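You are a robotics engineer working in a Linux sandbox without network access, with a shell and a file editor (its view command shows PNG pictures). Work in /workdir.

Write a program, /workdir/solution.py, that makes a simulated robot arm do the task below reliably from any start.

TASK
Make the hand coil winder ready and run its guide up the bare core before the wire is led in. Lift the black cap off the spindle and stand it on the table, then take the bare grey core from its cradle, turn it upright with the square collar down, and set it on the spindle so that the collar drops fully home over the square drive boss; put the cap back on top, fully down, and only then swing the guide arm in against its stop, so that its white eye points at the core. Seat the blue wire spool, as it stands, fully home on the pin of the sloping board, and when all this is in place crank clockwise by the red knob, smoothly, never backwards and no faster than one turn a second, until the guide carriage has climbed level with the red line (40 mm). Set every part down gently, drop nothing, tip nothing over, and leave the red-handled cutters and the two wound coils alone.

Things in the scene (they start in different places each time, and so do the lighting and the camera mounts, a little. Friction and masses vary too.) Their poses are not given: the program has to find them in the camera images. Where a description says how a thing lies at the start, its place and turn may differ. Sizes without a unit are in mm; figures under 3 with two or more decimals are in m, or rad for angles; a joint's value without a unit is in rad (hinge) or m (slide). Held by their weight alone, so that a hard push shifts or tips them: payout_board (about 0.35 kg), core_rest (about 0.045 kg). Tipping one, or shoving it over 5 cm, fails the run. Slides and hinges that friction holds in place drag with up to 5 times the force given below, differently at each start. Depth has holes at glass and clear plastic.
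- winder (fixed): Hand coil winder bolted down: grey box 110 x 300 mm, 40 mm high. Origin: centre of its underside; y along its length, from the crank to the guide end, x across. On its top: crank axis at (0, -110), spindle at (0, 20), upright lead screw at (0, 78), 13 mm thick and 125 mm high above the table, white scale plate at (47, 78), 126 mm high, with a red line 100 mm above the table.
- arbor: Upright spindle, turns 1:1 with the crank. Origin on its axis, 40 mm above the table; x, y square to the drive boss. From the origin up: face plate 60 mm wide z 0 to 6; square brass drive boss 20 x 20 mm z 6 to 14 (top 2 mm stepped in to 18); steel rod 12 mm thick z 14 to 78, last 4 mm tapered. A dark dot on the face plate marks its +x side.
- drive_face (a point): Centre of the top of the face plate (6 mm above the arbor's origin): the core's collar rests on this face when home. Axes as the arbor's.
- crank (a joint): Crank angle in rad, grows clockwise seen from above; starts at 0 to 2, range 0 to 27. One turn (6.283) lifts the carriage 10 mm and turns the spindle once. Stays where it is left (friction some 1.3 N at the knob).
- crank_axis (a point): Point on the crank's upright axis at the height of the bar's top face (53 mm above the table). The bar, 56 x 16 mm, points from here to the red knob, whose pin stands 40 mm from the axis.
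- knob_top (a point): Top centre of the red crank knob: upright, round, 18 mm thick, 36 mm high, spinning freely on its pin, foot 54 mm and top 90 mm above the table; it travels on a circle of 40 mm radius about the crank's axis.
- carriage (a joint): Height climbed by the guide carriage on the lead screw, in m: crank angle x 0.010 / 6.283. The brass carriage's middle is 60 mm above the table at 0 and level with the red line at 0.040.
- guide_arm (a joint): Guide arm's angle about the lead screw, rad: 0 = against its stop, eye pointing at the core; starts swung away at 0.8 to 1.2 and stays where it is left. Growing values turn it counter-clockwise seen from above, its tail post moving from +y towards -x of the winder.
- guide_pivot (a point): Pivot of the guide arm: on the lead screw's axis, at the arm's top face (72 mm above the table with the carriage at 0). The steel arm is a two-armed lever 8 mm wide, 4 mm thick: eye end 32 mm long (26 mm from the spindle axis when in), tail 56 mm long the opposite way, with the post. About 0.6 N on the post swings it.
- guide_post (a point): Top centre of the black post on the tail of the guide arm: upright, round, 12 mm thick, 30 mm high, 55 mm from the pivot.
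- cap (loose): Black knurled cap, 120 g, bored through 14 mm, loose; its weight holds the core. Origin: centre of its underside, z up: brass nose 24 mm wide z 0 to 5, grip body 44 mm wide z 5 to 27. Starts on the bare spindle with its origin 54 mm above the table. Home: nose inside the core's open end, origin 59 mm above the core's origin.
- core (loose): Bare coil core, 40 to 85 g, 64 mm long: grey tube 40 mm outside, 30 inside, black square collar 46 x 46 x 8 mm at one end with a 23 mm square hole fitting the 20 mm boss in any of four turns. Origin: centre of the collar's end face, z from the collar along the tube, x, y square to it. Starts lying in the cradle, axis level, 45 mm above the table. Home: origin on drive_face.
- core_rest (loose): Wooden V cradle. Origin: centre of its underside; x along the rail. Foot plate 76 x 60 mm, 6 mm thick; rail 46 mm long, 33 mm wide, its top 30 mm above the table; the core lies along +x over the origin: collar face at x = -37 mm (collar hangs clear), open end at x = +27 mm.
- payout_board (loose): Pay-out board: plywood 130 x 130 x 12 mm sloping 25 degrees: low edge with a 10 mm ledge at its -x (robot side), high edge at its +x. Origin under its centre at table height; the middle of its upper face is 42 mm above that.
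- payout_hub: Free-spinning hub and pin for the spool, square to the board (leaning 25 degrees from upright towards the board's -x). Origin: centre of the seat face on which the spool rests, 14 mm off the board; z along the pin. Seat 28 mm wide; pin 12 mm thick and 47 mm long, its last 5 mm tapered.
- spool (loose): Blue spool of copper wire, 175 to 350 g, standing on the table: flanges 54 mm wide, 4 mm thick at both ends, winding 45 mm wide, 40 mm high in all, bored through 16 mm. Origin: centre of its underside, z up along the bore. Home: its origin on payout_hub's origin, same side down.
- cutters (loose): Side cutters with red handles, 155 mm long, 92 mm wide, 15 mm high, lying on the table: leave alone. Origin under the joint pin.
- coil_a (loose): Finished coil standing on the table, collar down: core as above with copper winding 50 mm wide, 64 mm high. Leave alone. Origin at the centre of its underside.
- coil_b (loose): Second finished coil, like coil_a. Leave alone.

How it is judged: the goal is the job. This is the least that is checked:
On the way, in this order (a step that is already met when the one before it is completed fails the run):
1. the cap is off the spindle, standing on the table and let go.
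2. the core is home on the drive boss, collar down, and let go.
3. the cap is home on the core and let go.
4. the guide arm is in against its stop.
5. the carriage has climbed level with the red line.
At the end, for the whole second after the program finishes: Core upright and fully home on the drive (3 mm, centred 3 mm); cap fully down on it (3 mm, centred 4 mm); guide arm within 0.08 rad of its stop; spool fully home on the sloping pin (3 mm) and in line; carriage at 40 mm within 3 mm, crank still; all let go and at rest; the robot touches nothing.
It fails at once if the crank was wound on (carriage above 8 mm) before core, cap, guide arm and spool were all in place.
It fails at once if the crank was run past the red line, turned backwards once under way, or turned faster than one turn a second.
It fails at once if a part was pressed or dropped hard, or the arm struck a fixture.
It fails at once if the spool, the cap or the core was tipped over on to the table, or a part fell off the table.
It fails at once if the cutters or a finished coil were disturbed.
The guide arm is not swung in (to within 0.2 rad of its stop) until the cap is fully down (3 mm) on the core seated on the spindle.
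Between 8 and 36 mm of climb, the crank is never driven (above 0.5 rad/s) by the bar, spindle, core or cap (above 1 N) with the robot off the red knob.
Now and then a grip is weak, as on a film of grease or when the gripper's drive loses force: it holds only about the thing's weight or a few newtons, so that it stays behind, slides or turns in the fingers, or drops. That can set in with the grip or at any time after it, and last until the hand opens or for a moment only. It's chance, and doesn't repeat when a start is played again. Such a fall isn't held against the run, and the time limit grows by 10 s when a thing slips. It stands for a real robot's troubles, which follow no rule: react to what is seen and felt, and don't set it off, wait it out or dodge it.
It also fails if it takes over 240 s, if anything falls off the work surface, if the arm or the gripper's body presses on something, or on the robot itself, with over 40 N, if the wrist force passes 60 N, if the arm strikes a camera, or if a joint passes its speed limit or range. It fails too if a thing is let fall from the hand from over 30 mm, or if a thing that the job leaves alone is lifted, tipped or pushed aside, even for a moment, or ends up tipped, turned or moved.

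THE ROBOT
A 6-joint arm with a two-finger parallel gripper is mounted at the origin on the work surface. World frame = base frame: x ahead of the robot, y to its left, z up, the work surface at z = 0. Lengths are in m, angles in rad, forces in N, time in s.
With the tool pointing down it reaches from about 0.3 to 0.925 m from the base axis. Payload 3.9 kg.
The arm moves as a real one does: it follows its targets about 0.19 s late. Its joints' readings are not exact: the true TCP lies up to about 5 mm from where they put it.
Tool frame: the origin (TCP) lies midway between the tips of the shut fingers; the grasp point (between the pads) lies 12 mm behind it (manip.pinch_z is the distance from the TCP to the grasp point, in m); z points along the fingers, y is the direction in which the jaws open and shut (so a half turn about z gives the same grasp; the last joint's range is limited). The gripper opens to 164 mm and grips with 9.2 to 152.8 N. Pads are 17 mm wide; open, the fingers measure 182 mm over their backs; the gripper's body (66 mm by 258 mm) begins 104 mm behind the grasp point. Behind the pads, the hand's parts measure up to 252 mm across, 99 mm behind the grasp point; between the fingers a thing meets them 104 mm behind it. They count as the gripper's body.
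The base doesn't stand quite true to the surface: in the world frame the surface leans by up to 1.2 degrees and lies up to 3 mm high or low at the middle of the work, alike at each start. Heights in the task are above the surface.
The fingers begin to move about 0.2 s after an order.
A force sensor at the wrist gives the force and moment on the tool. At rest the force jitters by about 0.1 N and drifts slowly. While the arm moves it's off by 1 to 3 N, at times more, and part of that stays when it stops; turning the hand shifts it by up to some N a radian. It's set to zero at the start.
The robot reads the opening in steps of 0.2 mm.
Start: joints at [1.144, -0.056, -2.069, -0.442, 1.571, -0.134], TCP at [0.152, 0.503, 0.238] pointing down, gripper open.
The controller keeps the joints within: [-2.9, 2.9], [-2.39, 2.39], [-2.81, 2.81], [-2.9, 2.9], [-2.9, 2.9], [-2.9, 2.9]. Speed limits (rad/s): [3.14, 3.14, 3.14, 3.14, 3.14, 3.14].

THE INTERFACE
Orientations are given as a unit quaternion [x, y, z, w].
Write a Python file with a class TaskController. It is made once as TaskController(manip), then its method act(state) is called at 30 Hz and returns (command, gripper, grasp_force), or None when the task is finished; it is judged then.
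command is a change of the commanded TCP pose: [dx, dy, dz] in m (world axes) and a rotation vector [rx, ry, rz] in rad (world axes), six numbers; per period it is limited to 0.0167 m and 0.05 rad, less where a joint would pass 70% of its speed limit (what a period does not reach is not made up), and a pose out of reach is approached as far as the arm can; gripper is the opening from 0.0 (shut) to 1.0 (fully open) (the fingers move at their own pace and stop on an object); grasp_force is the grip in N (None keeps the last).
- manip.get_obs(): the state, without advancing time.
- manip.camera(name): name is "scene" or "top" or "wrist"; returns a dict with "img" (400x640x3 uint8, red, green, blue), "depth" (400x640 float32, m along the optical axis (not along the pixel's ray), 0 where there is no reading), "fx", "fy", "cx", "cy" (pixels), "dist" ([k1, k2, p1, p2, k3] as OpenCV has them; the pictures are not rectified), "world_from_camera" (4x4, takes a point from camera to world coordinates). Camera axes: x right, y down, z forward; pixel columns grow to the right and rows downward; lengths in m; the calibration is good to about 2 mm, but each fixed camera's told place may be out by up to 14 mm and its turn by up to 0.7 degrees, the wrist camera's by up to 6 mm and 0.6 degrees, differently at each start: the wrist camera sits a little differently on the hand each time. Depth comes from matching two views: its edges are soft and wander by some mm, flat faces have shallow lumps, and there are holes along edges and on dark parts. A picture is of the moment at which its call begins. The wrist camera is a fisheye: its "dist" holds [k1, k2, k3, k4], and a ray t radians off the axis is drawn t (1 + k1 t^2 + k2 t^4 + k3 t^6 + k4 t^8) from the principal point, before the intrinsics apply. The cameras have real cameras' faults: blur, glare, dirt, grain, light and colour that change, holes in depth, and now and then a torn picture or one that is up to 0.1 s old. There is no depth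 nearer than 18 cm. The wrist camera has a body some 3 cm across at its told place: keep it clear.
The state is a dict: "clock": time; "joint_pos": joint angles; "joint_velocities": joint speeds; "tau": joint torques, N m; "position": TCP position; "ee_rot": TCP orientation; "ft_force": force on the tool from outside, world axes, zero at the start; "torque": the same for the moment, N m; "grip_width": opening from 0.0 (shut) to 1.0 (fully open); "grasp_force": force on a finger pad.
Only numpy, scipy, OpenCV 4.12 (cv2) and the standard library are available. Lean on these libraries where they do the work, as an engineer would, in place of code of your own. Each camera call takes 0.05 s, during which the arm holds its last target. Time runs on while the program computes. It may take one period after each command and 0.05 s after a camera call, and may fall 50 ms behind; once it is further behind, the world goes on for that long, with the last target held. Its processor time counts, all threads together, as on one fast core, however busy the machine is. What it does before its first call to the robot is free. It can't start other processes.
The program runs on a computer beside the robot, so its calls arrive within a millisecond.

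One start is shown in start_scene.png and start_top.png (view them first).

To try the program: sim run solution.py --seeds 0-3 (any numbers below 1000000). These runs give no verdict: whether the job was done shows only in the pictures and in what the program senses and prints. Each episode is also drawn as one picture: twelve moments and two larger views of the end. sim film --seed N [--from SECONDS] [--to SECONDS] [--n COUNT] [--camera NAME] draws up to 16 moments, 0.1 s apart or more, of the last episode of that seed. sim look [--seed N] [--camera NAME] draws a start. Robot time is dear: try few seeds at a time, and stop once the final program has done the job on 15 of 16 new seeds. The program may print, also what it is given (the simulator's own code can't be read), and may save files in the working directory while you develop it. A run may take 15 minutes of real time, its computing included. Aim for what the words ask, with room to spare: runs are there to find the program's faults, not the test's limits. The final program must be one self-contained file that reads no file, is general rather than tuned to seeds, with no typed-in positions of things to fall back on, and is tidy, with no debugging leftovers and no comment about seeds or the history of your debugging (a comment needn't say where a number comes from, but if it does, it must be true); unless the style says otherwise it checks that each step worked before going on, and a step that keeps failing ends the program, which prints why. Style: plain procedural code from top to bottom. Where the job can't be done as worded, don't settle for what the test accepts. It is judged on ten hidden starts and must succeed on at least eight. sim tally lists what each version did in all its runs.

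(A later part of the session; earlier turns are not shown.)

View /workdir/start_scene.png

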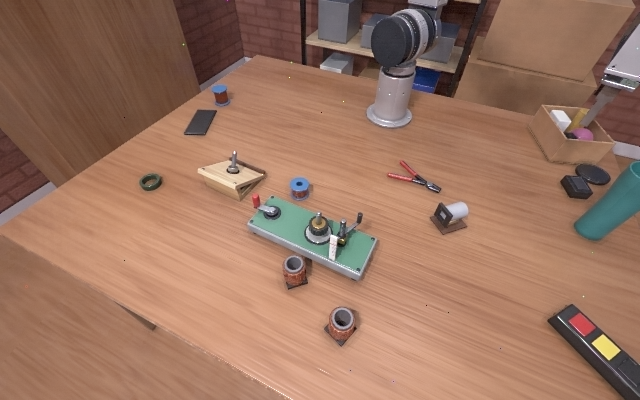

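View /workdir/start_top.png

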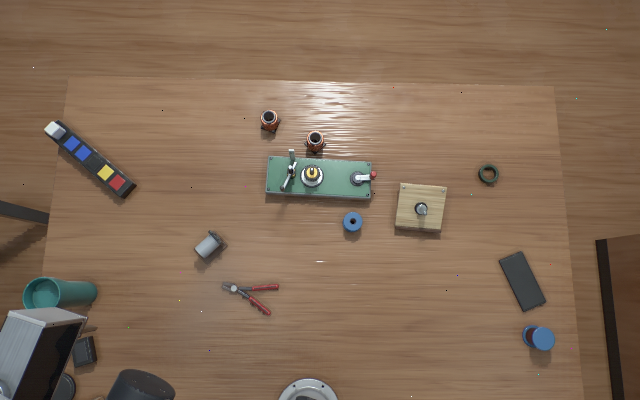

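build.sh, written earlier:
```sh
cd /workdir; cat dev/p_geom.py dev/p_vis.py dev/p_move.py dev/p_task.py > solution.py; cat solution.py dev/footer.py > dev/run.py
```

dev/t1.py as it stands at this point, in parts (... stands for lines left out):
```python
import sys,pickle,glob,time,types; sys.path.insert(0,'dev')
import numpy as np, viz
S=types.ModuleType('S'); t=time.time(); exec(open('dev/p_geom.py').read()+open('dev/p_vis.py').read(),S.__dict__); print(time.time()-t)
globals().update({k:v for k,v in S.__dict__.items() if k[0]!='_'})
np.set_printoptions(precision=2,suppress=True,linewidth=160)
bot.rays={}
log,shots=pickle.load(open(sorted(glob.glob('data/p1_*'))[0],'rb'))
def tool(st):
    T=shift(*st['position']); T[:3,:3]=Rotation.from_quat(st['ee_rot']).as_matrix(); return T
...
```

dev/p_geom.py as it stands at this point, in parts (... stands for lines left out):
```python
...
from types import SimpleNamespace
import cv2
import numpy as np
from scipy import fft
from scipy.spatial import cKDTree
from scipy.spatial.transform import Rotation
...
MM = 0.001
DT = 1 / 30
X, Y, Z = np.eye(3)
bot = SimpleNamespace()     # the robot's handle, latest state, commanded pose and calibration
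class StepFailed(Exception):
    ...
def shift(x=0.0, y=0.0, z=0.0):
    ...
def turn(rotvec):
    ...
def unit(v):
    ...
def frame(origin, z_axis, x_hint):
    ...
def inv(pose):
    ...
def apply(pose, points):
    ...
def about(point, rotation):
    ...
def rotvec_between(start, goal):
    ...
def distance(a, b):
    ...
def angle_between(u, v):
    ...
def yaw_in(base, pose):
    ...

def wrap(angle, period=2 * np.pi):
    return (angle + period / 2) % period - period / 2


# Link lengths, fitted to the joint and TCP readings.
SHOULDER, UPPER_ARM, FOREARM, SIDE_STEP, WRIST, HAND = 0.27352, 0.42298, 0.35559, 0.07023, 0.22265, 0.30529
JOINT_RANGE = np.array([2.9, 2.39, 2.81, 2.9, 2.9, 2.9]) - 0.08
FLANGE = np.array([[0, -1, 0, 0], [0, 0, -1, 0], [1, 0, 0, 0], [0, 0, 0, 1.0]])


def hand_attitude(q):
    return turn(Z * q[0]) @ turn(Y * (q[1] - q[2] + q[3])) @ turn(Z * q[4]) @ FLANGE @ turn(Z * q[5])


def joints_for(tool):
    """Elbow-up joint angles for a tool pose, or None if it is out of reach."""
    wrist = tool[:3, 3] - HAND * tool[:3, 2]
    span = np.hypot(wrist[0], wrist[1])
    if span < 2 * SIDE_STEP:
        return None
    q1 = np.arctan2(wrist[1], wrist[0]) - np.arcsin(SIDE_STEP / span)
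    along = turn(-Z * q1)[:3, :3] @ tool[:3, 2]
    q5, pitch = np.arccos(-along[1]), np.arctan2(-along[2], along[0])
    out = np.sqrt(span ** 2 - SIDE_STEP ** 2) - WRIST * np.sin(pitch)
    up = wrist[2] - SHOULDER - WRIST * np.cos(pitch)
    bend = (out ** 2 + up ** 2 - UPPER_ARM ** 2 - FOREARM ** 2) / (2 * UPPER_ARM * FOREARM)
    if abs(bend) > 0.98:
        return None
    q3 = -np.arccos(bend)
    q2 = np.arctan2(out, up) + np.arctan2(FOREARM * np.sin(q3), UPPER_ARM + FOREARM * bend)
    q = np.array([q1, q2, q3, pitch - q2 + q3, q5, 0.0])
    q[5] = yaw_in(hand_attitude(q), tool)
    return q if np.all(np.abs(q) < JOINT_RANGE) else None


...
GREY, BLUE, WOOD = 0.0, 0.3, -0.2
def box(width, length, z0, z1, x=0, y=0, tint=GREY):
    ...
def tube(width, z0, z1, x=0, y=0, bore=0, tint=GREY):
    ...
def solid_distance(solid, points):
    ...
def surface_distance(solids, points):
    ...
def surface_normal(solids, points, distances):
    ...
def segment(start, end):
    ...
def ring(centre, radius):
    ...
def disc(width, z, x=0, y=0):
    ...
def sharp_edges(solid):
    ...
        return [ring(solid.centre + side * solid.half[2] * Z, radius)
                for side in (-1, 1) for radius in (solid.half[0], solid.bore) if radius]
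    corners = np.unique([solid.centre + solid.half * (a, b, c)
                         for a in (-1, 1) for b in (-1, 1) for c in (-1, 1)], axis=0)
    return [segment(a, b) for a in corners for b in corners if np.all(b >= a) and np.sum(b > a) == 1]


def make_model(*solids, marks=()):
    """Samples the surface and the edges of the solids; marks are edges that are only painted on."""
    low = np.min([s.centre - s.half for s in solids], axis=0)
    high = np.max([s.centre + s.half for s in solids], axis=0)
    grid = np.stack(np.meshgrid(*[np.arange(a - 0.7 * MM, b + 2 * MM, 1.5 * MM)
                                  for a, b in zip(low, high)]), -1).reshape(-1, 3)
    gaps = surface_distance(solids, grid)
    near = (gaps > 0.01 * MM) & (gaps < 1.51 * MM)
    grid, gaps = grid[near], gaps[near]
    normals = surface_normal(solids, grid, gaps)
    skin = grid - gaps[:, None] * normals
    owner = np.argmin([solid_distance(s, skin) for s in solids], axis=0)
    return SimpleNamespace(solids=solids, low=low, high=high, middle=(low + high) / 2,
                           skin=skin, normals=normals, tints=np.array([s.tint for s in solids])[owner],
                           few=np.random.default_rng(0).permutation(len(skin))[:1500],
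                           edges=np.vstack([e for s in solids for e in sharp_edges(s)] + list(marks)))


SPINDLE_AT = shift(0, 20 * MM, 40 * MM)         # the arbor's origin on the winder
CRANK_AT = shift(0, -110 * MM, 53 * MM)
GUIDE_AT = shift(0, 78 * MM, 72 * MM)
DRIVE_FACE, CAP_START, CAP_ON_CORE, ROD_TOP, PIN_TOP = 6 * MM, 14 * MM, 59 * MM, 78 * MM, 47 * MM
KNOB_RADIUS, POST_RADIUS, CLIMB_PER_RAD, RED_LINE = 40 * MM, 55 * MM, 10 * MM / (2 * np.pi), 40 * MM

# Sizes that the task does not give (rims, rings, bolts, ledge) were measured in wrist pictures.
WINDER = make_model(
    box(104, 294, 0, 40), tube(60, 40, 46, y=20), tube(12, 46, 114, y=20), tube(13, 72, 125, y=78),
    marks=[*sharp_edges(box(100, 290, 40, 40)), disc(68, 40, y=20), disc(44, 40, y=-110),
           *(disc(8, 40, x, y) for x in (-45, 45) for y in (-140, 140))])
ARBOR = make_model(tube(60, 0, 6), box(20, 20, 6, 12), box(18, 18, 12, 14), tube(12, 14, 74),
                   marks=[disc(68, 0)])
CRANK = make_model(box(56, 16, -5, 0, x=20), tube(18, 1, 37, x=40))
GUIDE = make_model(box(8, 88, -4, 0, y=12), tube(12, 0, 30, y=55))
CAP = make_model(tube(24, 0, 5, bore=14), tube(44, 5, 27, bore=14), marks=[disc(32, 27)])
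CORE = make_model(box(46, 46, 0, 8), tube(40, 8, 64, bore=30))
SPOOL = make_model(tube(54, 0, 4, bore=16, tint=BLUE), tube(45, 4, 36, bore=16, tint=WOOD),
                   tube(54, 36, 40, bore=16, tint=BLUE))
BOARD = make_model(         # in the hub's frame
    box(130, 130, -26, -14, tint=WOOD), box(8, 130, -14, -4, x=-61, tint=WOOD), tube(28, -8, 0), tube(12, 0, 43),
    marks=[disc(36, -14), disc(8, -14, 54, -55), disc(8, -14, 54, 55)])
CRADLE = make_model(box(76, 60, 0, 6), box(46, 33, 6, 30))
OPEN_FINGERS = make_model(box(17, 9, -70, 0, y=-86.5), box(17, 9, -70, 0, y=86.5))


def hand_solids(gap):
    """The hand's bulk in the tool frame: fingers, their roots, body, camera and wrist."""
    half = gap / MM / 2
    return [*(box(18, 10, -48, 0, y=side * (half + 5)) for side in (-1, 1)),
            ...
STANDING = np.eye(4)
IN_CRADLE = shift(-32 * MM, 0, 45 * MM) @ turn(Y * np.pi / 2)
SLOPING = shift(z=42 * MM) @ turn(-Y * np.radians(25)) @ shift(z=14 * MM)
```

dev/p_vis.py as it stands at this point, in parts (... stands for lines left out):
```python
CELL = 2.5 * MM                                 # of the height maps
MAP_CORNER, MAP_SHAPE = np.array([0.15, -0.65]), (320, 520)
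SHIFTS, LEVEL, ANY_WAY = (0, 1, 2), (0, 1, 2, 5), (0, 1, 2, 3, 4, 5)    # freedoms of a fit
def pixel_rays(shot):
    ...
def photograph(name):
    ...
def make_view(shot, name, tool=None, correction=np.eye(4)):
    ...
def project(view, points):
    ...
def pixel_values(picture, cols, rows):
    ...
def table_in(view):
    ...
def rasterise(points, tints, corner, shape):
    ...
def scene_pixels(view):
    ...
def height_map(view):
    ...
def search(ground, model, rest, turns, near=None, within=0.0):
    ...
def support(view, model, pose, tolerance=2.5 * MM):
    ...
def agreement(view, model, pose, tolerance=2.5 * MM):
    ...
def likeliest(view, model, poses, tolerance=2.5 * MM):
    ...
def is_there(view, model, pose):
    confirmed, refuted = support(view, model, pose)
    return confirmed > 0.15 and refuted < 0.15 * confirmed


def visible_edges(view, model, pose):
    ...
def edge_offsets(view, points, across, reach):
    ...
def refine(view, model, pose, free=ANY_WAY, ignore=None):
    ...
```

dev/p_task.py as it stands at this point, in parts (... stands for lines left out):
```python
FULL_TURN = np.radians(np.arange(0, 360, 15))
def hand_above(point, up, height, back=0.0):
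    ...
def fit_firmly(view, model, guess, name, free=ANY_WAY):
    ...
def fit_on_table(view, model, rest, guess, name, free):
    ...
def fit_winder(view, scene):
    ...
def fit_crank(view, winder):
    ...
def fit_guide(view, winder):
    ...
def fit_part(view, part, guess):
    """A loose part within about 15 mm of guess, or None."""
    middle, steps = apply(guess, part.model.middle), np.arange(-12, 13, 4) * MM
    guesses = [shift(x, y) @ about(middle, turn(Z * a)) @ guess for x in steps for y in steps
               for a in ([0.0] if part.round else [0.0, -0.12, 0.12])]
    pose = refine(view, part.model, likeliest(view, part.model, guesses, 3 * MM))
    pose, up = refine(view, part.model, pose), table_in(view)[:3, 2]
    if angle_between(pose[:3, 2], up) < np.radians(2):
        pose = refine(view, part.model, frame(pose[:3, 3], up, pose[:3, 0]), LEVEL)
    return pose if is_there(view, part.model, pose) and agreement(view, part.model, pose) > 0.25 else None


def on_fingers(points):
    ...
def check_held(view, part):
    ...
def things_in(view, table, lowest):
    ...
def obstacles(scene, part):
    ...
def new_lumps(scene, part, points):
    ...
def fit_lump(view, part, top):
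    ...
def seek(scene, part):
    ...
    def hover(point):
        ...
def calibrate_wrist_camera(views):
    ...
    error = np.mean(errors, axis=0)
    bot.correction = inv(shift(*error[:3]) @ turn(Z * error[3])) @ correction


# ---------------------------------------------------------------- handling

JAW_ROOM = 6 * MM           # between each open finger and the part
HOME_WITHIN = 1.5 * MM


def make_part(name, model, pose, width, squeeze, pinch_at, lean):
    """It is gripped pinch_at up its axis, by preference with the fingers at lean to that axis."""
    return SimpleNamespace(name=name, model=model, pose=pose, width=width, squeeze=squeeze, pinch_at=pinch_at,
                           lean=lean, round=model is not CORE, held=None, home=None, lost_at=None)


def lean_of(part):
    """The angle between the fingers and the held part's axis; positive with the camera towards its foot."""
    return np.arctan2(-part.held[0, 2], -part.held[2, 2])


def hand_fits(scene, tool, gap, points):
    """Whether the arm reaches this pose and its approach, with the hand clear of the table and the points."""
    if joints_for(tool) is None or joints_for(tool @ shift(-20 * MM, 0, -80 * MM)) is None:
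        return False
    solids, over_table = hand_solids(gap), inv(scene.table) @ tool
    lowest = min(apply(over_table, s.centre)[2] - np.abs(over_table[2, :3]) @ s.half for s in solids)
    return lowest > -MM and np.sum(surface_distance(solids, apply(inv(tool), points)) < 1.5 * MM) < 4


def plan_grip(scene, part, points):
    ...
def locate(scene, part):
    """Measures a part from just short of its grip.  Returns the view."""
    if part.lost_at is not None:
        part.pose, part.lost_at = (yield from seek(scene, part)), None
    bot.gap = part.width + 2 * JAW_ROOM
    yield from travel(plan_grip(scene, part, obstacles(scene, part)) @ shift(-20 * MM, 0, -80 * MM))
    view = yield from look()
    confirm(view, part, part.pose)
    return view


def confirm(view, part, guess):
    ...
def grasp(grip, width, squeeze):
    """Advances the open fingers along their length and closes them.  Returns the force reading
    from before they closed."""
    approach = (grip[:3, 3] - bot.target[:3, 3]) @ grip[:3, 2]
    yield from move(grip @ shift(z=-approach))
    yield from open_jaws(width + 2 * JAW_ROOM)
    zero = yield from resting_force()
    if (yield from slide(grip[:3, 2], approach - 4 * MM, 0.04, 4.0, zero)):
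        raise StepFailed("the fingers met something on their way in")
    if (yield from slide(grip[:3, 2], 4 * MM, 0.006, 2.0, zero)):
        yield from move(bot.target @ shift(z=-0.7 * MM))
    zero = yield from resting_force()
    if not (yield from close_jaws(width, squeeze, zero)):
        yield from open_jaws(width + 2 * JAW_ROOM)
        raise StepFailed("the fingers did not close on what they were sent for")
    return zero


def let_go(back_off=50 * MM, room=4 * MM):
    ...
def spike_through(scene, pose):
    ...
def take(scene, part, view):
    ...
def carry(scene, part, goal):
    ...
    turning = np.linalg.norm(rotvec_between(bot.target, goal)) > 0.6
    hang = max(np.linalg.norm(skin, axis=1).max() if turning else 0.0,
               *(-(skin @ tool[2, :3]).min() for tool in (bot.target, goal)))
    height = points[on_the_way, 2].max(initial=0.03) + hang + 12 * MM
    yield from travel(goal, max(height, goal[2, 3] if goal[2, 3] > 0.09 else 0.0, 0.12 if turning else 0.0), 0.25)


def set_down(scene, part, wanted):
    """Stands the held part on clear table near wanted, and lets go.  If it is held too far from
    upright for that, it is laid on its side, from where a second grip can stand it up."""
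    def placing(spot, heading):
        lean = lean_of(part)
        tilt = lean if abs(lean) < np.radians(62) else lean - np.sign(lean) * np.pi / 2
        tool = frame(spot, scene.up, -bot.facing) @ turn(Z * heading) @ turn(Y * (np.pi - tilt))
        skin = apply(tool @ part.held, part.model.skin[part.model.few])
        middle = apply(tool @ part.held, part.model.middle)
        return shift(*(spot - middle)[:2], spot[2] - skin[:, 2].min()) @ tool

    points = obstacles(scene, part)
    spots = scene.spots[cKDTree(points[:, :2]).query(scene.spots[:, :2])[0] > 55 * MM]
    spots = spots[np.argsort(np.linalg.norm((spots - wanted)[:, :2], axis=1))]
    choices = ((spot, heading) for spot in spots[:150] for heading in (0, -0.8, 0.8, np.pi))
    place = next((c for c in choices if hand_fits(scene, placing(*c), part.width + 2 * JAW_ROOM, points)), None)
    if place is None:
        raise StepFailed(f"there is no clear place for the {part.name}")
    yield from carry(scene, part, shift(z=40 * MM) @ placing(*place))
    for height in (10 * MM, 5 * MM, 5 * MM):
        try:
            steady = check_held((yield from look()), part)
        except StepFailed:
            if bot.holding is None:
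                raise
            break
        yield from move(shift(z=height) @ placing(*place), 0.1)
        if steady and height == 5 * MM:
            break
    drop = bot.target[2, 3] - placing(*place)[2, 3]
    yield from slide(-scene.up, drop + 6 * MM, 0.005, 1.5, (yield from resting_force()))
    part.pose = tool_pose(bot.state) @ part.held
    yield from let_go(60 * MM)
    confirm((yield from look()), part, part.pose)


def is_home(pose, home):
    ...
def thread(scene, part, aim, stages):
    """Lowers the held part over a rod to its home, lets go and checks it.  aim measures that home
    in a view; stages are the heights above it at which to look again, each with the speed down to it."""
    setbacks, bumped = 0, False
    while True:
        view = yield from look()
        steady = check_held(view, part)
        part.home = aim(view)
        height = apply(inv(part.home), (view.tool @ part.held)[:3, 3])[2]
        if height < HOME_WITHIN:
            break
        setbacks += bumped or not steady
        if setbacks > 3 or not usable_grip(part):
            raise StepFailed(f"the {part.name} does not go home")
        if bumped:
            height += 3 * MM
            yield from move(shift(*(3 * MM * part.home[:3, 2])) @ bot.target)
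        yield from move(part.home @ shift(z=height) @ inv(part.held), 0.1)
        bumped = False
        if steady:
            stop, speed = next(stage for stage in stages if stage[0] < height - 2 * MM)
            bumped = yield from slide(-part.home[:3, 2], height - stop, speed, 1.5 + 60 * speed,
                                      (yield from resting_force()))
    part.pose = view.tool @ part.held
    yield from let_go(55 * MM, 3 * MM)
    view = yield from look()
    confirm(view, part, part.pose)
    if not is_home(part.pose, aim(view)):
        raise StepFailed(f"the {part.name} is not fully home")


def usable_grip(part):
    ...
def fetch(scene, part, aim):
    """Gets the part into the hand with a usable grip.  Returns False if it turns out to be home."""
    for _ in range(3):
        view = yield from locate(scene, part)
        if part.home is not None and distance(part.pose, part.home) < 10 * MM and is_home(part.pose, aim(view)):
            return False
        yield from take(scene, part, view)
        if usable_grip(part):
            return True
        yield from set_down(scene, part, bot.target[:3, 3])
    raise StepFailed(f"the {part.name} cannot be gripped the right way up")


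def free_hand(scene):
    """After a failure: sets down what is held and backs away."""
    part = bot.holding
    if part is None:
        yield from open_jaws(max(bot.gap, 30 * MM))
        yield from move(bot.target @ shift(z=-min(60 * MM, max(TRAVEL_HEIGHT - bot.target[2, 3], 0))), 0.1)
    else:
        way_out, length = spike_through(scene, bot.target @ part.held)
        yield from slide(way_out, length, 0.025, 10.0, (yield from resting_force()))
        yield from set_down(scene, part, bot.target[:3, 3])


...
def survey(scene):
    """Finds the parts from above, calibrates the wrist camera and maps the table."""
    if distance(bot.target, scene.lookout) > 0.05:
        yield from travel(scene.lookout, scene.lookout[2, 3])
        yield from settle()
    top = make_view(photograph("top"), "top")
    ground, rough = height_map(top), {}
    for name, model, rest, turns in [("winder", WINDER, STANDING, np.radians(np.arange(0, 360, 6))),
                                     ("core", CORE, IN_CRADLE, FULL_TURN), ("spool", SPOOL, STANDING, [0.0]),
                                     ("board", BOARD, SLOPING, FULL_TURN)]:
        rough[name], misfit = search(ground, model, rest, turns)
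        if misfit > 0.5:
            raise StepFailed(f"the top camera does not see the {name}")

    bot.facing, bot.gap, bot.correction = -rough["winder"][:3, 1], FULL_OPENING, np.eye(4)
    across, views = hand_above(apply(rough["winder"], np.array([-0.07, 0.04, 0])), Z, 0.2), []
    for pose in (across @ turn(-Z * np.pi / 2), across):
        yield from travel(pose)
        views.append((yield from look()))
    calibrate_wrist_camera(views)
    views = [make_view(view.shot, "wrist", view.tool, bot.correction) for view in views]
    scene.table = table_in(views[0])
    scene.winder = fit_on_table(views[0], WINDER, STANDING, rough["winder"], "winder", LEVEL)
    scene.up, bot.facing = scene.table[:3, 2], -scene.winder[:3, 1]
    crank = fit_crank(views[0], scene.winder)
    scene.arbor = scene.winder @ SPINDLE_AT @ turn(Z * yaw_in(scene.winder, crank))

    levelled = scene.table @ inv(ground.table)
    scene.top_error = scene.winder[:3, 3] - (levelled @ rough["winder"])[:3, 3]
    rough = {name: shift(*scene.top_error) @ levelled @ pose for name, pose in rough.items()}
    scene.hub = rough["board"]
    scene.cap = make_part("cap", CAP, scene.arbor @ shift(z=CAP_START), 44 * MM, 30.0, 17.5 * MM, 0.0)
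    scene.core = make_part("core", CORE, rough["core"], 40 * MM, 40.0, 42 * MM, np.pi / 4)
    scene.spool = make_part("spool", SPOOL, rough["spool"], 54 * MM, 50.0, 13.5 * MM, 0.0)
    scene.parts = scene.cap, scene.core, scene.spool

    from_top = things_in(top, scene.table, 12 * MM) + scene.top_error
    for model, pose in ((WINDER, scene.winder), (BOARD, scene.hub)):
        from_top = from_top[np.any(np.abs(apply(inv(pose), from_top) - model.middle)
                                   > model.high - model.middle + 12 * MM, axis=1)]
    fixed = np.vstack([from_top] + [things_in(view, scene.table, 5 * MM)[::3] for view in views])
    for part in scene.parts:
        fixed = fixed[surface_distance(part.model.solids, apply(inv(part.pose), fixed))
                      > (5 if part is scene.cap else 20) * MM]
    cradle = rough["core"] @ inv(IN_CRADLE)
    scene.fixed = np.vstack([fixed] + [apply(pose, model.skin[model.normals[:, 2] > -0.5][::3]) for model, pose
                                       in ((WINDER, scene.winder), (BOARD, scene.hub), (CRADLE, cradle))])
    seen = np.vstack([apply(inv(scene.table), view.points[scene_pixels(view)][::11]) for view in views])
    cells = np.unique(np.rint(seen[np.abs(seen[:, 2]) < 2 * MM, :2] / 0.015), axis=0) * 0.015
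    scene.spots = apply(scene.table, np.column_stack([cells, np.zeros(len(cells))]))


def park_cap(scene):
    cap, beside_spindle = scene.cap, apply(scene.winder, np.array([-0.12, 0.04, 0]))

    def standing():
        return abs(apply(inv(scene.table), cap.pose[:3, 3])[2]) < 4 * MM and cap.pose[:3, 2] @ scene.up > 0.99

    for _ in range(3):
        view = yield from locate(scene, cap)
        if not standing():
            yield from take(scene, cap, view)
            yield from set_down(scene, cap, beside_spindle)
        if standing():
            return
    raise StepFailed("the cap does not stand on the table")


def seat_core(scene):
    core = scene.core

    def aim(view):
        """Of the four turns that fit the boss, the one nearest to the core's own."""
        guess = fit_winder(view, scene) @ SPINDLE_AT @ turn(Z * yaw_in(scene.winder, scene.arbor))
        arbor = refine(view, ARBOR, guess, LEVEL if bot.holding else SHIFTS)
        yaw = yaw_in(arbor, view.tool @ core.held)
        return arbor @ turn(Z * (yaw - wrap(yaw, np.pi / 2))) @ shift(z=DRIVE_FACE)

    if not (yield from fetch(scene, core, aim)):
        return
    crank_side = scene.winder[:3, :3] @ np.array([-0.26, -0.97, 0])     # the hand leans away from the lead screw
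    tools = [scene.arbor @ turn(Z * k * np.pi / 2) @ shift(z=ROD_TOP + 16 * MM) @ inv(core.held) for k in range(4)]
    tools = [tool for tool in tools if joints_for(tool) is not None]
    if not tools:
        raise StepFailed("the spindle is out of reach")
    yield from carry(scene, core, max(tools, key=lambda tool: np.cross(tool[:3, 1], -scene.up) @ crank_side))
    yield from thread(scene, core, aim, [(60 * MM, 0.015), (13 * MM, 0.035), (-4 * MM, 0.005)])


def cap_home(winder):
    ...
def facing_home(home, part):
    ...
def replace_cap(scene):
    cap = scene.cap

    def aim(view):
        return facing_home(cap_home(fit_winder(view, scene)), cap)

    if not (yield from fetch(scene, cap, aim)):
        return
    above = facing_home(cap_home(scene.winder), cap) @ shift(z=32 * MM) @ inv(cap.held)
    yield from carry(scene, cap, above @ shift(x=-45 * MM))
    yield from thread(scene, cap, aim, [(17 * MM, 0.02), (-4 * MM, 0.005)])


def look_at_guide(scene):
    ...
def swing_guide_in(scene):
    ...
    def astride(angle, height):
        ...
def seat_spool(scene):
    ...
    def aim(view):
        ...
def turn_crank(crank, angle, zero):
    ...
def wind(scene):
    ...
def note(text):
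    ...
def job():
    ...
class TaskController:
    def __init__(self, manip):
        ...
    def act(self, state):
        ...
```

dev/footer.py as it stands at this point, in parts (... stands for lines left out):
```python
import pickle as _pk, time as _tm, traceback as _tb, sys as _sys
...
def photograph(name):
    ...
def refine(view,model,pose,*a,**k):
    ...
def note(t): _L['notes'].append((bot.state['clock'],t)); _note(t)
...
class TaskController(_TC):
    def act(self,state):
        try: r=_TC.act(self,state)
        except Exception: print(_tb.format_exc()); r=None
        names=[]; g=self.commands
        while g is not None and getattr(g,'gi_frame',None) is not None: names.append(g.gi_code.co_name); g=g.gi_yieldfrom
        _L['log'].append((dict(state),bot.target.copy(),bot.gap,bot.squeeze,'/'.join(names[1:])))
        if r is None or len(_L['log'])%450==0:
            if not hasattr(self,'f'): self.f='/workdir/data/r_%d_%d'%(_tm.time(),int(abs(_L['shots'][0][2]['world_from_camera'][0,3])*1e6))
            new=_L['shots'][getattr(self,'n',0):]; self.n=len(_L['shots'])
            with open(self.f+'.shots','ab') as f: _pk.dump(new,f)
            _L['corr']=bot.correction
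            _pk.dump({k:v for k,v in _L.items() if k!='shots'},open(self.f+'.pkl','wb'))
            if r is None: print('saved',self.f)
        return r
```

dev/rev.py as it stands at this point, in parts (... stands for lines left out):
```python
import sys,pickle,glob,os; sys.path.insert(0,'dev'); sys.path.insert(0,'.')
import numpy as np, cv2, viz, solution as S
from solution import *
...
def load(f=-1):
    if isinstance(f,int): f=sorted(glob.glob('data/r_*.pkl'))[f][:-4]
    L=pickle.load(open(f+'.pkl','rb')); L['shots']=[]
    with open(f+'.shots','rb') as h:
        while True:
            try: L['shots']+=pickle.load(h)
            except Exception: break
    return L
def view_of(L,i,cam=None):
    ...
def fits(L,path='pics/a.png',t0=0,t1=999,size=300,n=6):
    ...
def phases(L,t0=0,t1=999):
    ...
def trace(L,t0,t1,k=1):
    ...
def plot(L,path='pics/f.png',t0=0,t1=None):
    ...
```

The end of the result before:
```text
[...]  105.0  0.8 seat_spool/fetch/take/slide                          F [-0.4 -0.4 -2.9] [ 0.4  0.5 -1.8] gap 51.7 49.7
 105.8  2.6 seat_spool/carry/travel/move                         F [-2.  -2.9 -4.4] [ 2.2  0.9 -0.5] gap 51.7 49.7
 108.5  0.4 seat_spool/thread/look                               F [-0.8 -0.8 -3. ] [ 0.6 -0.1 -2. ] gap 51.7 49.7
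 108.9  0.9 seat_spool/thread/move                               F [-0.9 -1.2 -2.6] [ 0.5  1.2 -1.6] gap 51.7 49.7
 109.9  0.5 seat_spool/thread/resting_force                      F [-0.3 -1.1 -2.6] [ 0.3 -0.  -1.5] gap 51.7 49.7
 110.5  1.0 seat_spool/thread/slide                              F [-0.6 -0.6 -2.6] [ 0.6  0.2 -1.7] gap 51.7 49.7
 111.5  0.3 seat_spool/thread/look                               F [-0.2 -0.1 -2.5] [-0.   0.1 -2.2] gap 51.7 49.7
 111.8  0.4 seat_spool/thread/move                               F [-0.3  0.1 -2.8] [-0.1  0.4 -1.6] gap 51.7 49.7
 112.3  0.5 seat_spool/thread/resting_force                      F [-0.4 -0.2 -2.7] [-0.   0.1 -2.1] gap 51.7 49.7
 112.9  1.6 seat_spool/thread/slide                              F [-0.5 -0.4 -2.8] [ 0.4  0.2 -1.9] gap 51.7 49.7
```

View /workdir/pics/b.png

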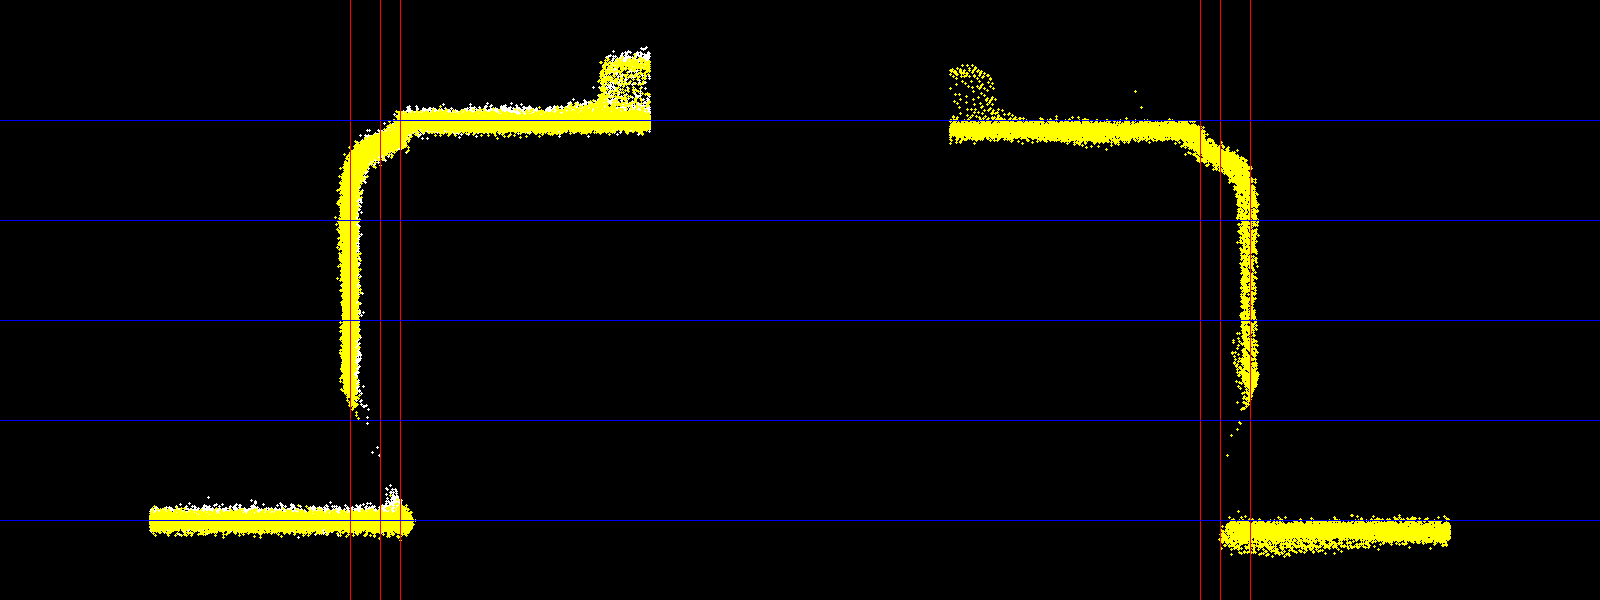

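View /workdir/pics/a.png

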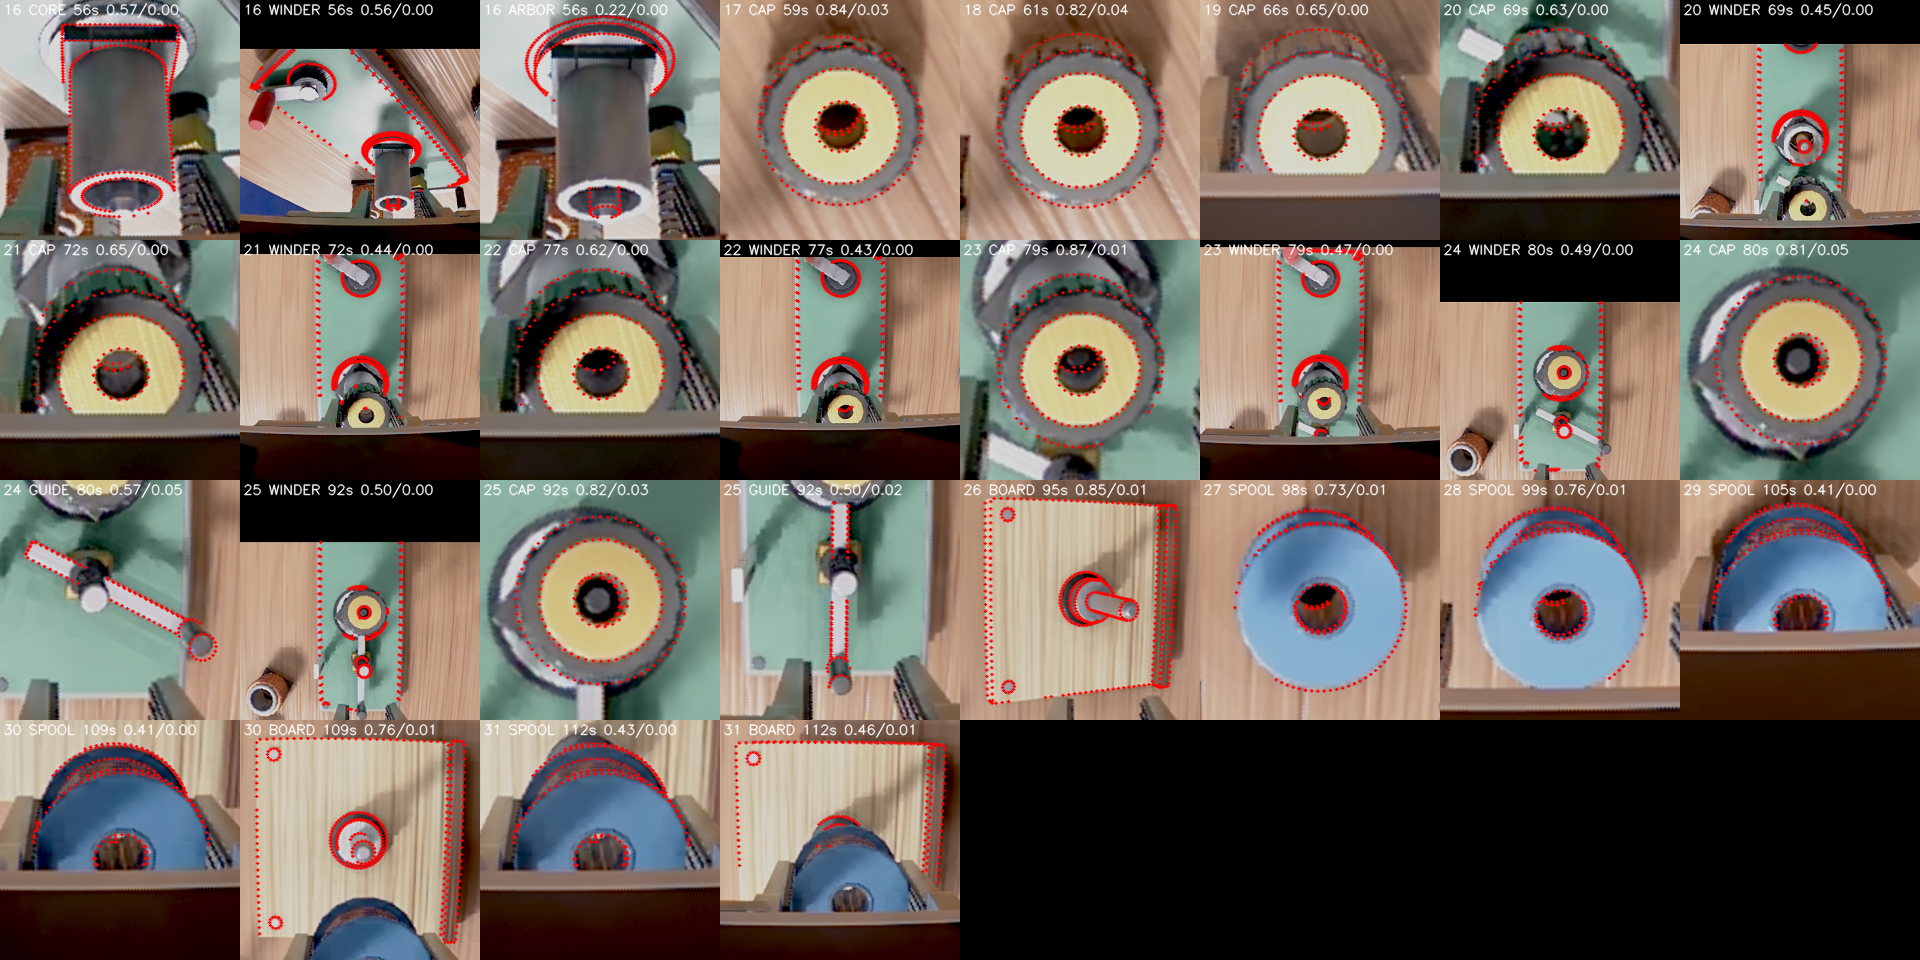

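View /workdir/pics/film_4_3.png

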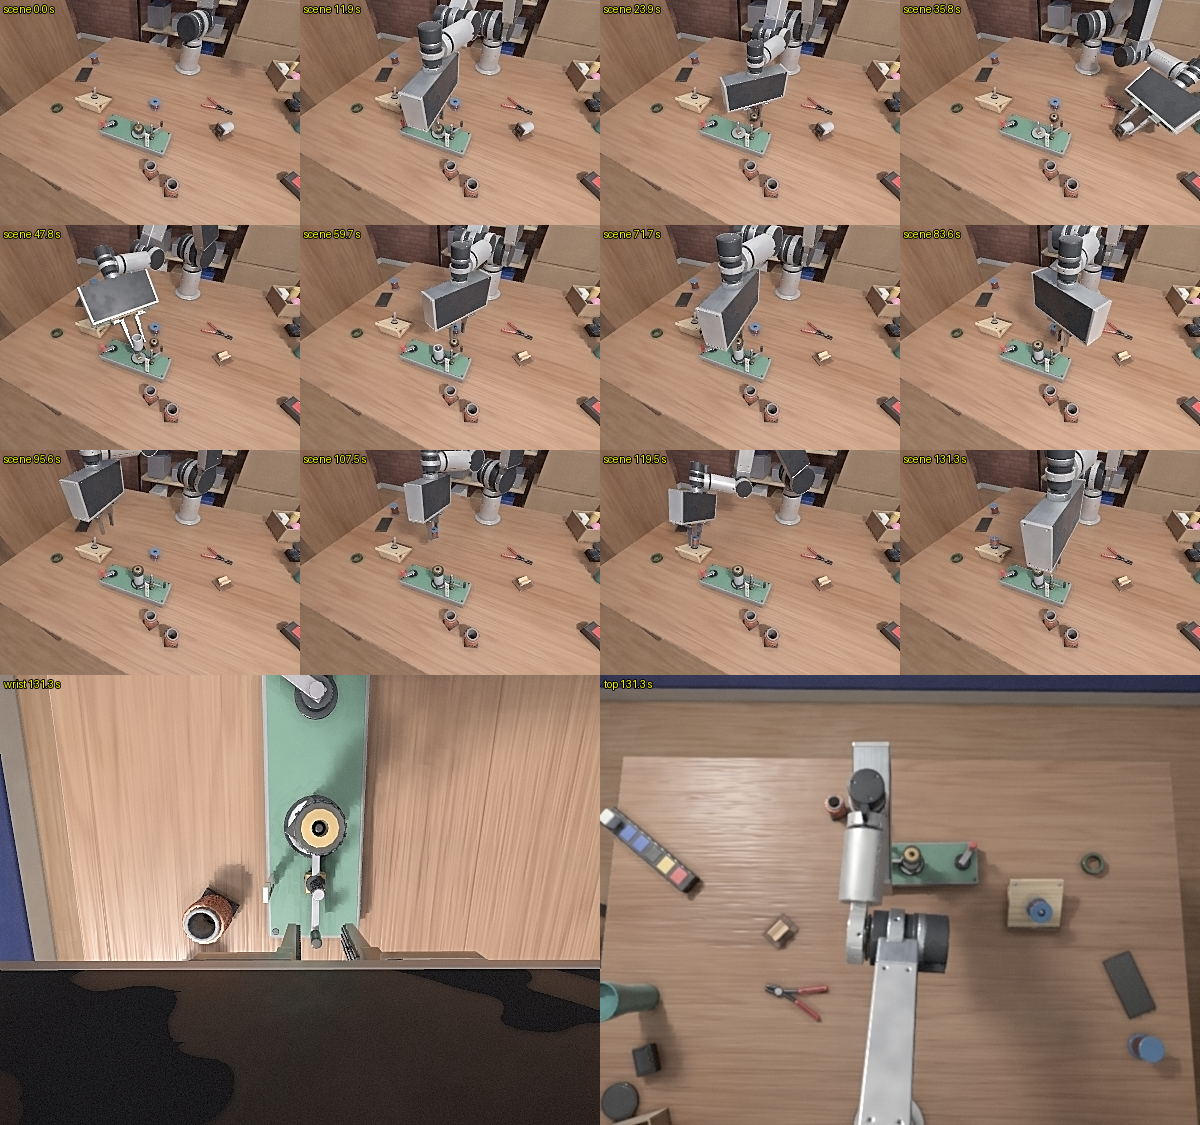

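```bash
cd /workdir; python3 - <<'EOF'
def sub(f,*pairs):
    s=open(f).read()
    for a,b in pairs:
        assert s.count(a)==1,(f,a,s.count(a))
        s=s.replace(a,b)
    open(f,'w').write(s)
sub('dev/p_geom.py',
('''    box(104, 294, 0, 40), tube(60, 40, 46, y=20), tube(12, 46, 114, y=20), tube(13, 72, 125, y=78),
    marks=[*sharp_edges(box(100, 290, 40, 40)), disc(68, 40, y=20), disc(44, 40, y=-110),
''','''    box(110, 300, 10, 36), box(100, 290, 36, 40), tube(60, 40, 46, y=20), tube(12, 46, 114, y=20),
    tube(13, 72, 125, y=78), rounded=2,
    marks=[*sharp_edges(box(100, 290, 40, 40)), disc(68, 40, y=20), disc(44, 40, y=-110),
'''),
('''def make_model(*solids, marks=()):
    """Samples the surface and the edges of the solids; marks are edges that are only painted on."""''','''def make_model(*solids, rounded=0, marks=()):
    """Samples the surface and the edges of the solids.  The first few may be rounded, and then give
    no edges; marks are further edges that show in colour."""'''),
("for s in solids for e in sharp_edges(s)]","for s in solids[rounded:] for e in sharp_edges(s)]"),
("OPEN_FINGERS = make_model(box(17, 9, -70, 0, y=-86.5), box(17, 9, -70, 0, y=86.5))","OPEN_FINGERS = make_model(box(17, 9, -70, -2, y=-86.5), box(17, 9, -70, -2, y=86.5))     # pads end short of the tips"),
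("JOINT_RANGE = np.array([2.9, 2.39, 2.81, 2.9, 2.9, 2.9]) - 0.08","JOINT_RANGE = np.array([2.9, 2.39, 2.81, 2.9, 2.9, 2.9])"),
("def joints_for(tool):","def joints_for(tool, margin=0.04):"),
("if abs(bend) > 0.98:","if abs(bend) > np.cos(2 * margin):"),
("np.abs(q) < JOINT_RANGE)","np.abs(q) < JOINT_RANGE - margin)"))
sub('dev/p_vis.py',("refuted < 0.15 * confirmed","refuted < 0.3 * confirmed"))
sub('dev/p_task.py',
('''    guesses = [shift(x, y) @ about(middle, turn(Z * a)) @ guess for x in steps for y in steps
               for a in ([0.0] if part.round else [0.0, -0.12, 0.12])]
    pose = refine(view, part.model, likeliest(view, part.model, guesses, 3 * MM))
    pose, up = refine(view, part.model, pose), table_in(view)[:3, 2]
''','''    either_way = not part.round and abs(guess[2, 2]) < 0.3      # a lying core looks much the same reversed
    fits = []
    for heading in [0.0, np.pi] if either_way else [0.0]:
        guesses = [shift(x, y) @ about(middle, turn(Z * (heading + a))) @ guess for x in steps for y in steps
                   for a in ([0.0] if part.round else [0.0, -0.14, 0.14])]
        fits.append(refine(view, part.model, likeliest(view, part.model, guesses, 3 * MM)))
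    pose, up = refine(view, part.model, likeliest(view, part.model, fits, 1.5 * MM)), table_in(view)[:3, 2]
'''),
('''def hand_fits(scene, tool, gap, points):
    """Whether the arm reaches this pose and its approach, with the hand clear of the table and the points."""
    if joints_for(tool) is None or joints_for(tool @ shift(-20 * MM, 0, -80 * MM)) is None:
        return False
''','''def in_reach(tool):
    """Whether the arm reaches this pose, and the ways in and out of it, with joints to spare."""
    return all(joints_for(pose, 0.12) is not None
               for start in (tool, tool @ STAND_BACK) for pose in (start, at_height(start, 0.2)))


def hand_fits(scene, tool, gap, points):
    """Whether this pose is in reach, with the hand clear of the table and the points."""
    if not in_reach(tool):
        return False
'''),
("HOME_WITHIN = 1.5 * MM\n","HOME_WITHIN = 1.5 * MM\nSTAND_BACK = shift(-20 * MM, 0, -80 * MM)       # from a grip to where the camera sees all of the part\n"),
("obstacles(scene, part)) @ shift(-20 * MM, 0, -80 * MM))","obstacles(scene, part)) @ STAND_BACK)"),
("def make_part(name, model, pose, width, squeeze, pinch_at, lean):\n    \"\"\"It is gripped pinch_at up its axis, by preference with the fingers at lean to that axis.\"\"\"","def make_part(name, model, pose, parking, width, squeeze, pinch_at, lean):\n    \"\"\"It is gripped pinch_at up its axis, by preference with the fingers at lean to that axis;\n    if it has to be put down, that is done near parking.\"\"\""),
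('''    return SimpleNamespace(name=name, model=model, pose=pose, width=width, squeeze=squeeze, pinch_at=pinch_at,
                           lean=lean, round=model is not CORE, held=None, home=None, lost_at=None)''','''    return SimpleNamespace(name=name, model=model, pose=pose, parking=parking, width=width, squeeze=squeeze,
                           pinch_at=pinch_at, lean=lean, round=model is not CORE, held=None, home=None, lost_at=None)'''),
("def set_down(scene, part, wanted):\n    \"\"\"Stands the held part on clear table near wanted, and","def set_down(scene, part):\n    \"\"\"Stands the held part on clear table, and"),
("(spots - wanted)","(spots - part.parking)"),
("        yield from set_down(scene, part, bot.target[:3, 3])\n    raise","        yield from set_down(scene, part)\n    raise"),
("        yield from set_down(scene, part, bot.target[:3, 3])\n","        yield from set_down(scene, part)\n"),
("    cap, beside_spindle = scene.cap, apply(scene.winder, np.array([-0.12, 0.04, 0]))\n","    cap = scene.cap\n"),
("set_down(scene, cap, beside_spindle)","set_down(scene, cap)"),
('''    across, views = hand_above(apply(rough["winder"], np.array([-0.07, 0.04, 0])), Z, 0.2), []
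    for pose in (across @ turn(-Z * np.pi / 2), across):
        yield from travel(pose)
        views.append((yield from look()))
    calibrate_wrist_camera(views)
    views = [make_view(view.shot, "wrist", view.tool, bot.correction) for view in views]
''','''    yield from travel(frame(rough["core"][:3, 3] + 0.155 * Z, -Z, Y) @ shift(x=-40 * MM))
    over_core = yield from look()
    across, views = hand_above(apply(rough["winder"], np.array([-0.07, 0.04, 0])), Z, 0.2), []
    for pose in (across @ turn(-Z * np.pi / 2), across):
        yield from travel(pose)
        views.append((yield from look()))
    calibrate_wrist_camera(views)
    views = [make_view(view.shot, "wrist", view.tool, bot.correction) for view in (*views, over_core)]
'''),
('''    scene.cap = make_part("cap", CAP, scene.arbor @ shift(z=CAP_START), 44 * MM, 30.0, 17.5 * MM, 0.0)
    scene.core = make_part("core", CORE, rough["core"], 40 * MM, 40.0, 42 * MM, np.pi / 4)
    scene.spool = make_part("spool", SPOOL, rough["spool"], 54 * MM, 50.0, 13.5 * MM, 0.0)
    scene.parts = scene.cap, scene.core, scene.spool
''','''    parking = apply(scene.winder, np.array([-0.15, 0.04, 0]))       # the hand's body clears the spindle there
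    scene.cap = make_part("cap", CAP, scene.arbor @ shift(z=CAP_START), parking, 44 * MM, 30.0, 17.5 * MM, 0.0)
    scene.core = make_part("core", CORE, None, parking, 40 * MM, 40.0, 42 * MM, np.pi / 4)
    scene.spool = make_part("spool", SPOOL, rough["spool"], rough["spool"][:3, 3], 53 * MM, 50.0, 13.8 * MM, 0.0)
    scene.parts = scene.cap, scene.core, scene.spool
    confirm(views[2], scene.core, rough["core"])
'''),
('''    cradle = rough["core"] @ inv(IN_CRADLE)
''','''    cradle = frame(apply(scene.core.pose, Z * 37 * MM) - 45 * MM * scene.up, scene.up, scene.core.pose[:3, 2])
'''),
('''        guess = fit_winder(view, scene) @ SPINDLE_AT @ turn(Z * yaw_in(scene.winder, scene.arbor))
        arbor = refine(view, ARBOR, guess, LEVEL if bot.holding else SHIFTS)
''','''        arbor = fit_winder(view, scene) @ SPINDLE_AT @ turn(Z * yaw_in(scene.winder, scene.arbor))
        if support(view, ARBOR, arbor)[0] > 0.55:       # not yet hidden by the core
            arbor = refine(view, ARBOR, arbor, SHIFTS)
'''),
("    if not (yield from fetch(scene, core, aim)):\n        return\n    crank_side = scene.winder[:3, :3] @ np.array([-0.26, -0.97, 0])     # the hand leans away from the lead screw\n","    if not (yield from fetch(scene, core, aim)):\n        return\n"),
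("    tools = [tool for tool in tools if joints_for(tool) is not None]\n","    tools = [tool for tool in tools if in_reach(tool)]\n"),
('''    yield from carry(scene, core, max(tools, key=lambda tool: np.cross(tool[:3, 1], -scene.up) @ crank_side))
''','''    # The hand leans over the crank, away from the lead screw.
    yield from carry(scene, core, max(tools, key=lambda tool: np.cross(scene.up, tool[:3, 1]) @ bot.facing))
'''),
('''    setbacks, bumped = 0, False
''','''    nudges = [(0, 0), (0, 0), (1.3, 0), (-1.3, 0), (0, 1.3), (0, -1.3)]     # in mm, one for each setback
    setbacks, bumped = 0, False
'''),
("        if setbacks > 3 or not","        if setbacks == len(nudges) or not"),
("        yield from move(part.home @ shift(z=height) @ inv(part.held), 0.1)\n        bumped = False\n","        x, y = nudges[setbacks] if bumped else (0, 0)\n        yield from move(part.home @ shift(x * MM, y * MM, height) @ inv(part.held), 0.1)\n        bumped = False\n"),
("    if (yield from slide(grip[:3, 2], 4 * MM, 0.006, 2.0, zero)):\n        yield from move(bot.target @ shift(z=-0.7 * MM))","    if (yield from slide(grip[:3, 2], 4 * MM, 0.006, 1.5, zero)):\n        yield from move(bot.target @ shift(z=-MM))"),
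)
sub('dev/footer.py',("with open(self.f+'.shots','ab') as f: _pk.dump(new,f)","with open(self.f+'.shots%03d'%(self.n-len(new)),'ab') as f: _pk.dump(new,f)"),("len(_L['log'])%450==0","len(_L['log'])%1200==0"))
sub('dev/rev.py',("""    with open(f+'.shots','rb') as h:
        while True:""","""    for g in sorted(glob.glob(f+'.shots*')):
        h=open(g,'rb')
        while True:"""))
EOF
sh dev/build.sh; python3 - <<'EOF'
exec(open('dev/rev.py').read())
from types import SimpleNamespace as NS
for k in (0,1,2):
    L=load(k); v=view_of(L,1); W0=[f[3] for f in L['fits'] if f[1]=='WINDER'][0]
    sc=NS(winder=fit_on_table(v,WINDER,STANDING,W0,'w',LEVEL)); print(k,np.degrees(yaw_in(W0,sc.winder)))
    cr=fit_crank(v,sc.winder); a=yaw_in(sc.winder,cr)
    for i in sorted({f[0] for f in L['fits'] if f[1]=='WINDER'}):
        v=view_of(L,i); w=fit_winder(v,sc); ar=w@SPINDLE_AT@turn(Z*a); su=support(v,ARBOR,ar)[0]; r=refine(v,ARBOR,ar,LEVEL)
        print('  ',i,ar[:3,3]*1000,'%.2f'%su,(r-ar)[:3,3]*1000,'%.1f'%np.degrees(yaw_in(ar,r)),np.array(support(v,WINDER,w)))
L=load(2); core=NS(model=CORE,round=False)
for i in (13,14,15,16,17):
    v=view_of(L,i); g=[f[3] for f in L['fits'] if f[:2]==(i,'CORE')][-1]; p=fit_part(v,core,g); print(i,p[:3,2],agreement(v,CORE,p,.0015),agreement(v,CORE,refine(v,CORE,about(apply(p,CORE.middle),turn(Z*np.pi))@p),.0015))
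bot.manip=NS(pinch_z=.0115)
for x,y in [(.56,-.08),(.56,.12),(.68,-.08),(.68,.12)]:
    print(x,y,[h for h in range(-180,0,5) if all(in_reach(shift(x,y,z)@turn(Z*np.radians(h+180))@turn(Y*np.pi*.75)) for z in (.08,.17))][::1][0::1][:1],[h for h in range(-180,0,5) if all(in_reach(shift(x,y,z)@turn(Z*np.radians(h+180))@turn(Y*np.pi*.75)) for z in (.08,.17))][-1:])
EOF
```

```text
0 0.006711616119940674
   1 [622.63  81.87  41.77] 0.24 [-0.04  0.05 -0.22] 0.0 [0.74 0.02]
   3 [622.6   82.3   41.03] 0.20 [ 0.05  0.09 -0.1 ] 0.1 [0.54 0.  ]
   7 [622.53  82.44  41.09] 0.73 [ 0.03 -0.1  -0.05] 0.7 [0.57 0.  ]
   11 [622.15  82.41  41.07] 0.78 [ 0.2   0.12 -0.1 ] 0.3 [0.41 0.  ]
   16 [622.66  82.53  41.1 ] 0.13 [ 0.02 -0.1   0.02] 5.8 [0.43 0.  ]
   18 [622.48  82.35  41.28] 0.09 [0.02 0.06 0.68] -0.6 [0.38 0.  ]
1 0.016242237221373888
   1 [651.92 -46.46  42.07] 0.19 [ 0.05  0.02 -0.32] -0.9 [0.76 0.01]
   12 [652.63 -45.94  41.75] 0.77 [-0.21  0.01 -0.14] -1.5 [0.44 0.  ]
   13 [652.73 -45.87  41.66] 0.69 [-0.29 -0.02 -0.16] -2.3 [0.48 0.  ]
   14 [652.57 -45.47  41.46] 0.29 [ 0.19 -0.13 -0.22] -1.5 [0.43 0.  ]
   15 [652.35 -45.37  41.41] 0.18 [ 0.13 -0.44  0.17] -2.3 [0.42 0.  ]
   16 [652.56 -46.05  41.57] 0.22 [ 0.11 -0.08  0.24] 1.3 [0.52 0.  ]
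   20 [651.96 -46.03  41.6 ] 0.13 [-0.05 -0.02  0.11] -8.4 [0.44 0.  ]
   21 [651.88 -46.48  41.55] 0.12 [-0.02  0.23 -0.09] -3.1 [0.44 0.  ]
   22 [651.89 -46.43  41.53] 0.11 [-0.04  0.21 -0.06] -2.9 [0.42 0.  ]
   23 [651.95 -46.45  41.77] 0.12 [ 0.02  0.17 -0.03] 1.6 [0.47 0.  ]
   24 [651.69 -46.09  41.79] 0.02 [ 0.38 -0.06  3.47] -14.8 [0.49 0.  ]
   25 [651.84 -46.1   41.77] 0.01 [ 0.18 -0.14  3.01] -14.1 [0.49 0.  ]
2 -0.003626207255447334
   1 [597.18   8.46  42.01] 0.21 [ 0.06  0.08 -0.16] -0.5 [0.77 0.01]
   20 [597.65   8.4   41.06] 0.80 [ 0.08 -0.02 -0.06] -2.7 [0.59 0.  ]
   21 [597.63   8.45  40.91] 0.71 [-0.03 -0.03 -0.05] 0.4 [0.64 0.  ]
   22 [597.62   8.45  40.72] 0.31 [-0.02  0.02 -0.16] 0.7 [0.58 0.  ]
   23 [597.56   8.41  40.75] 0.20 [ 0.02  0.02 -0.12] 1.1 [0.58 0.  ]
   24 [597.57   8.38  40.75] 0.19 [-0.    0.08 -0.13] -0.3 [0.56 0.  ]
   25 [597.57   8.31  40.74] 0.18 [-0.06 -0.12 -0.11] 2.0 [0.57 0.  ]
   26 [597.6    8.4   40.75] 0.23 [-0.09 -0.   -0.11] 0.9 [0.56 0.  ]
   33 [597.7   8.4  41.1] 0.80 [ 0.03 -0.   -0.1 ] -2.5 [0.59 0.  ]
   34 [597.6    8.44  40.91] 0.71 [-0.02 -0.01 -0.03] -2.4 [0.64 0.  ]
   35 [597.65   8.45  40.73] 0.31 [-0.06 -0.08 -0.11] 0.8 [0.6 0. ]
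   36 [597.62   8.41  40.7 ] 0.20 [ 0.11 -0.01 -0.03] -0.1 [0.58 0.  ]
13 [-0.49  0.87 -0.01] 0.4308797127468581 0.25137614678899084
14 [-0.5   0.87 -0.01] 0.40669014084507044 0.22061482820976494
15 [-0.5   0.87 -0.01] 0.5024390243902439 0.2616136919315403
16 [-0.5   0.87 -0.01] 0.49756097560975615 0.2493887530562347
17 [-0.5   0.87  0.  ] 0.5394495412844037 -0.06525573192239859
0.56 -0.08 [-145] [-5]
0.56 0.12 [-125] [-5]
0.68 -0.08 [-170] [-60]
0.68 0.12 [-155] [-45]
```

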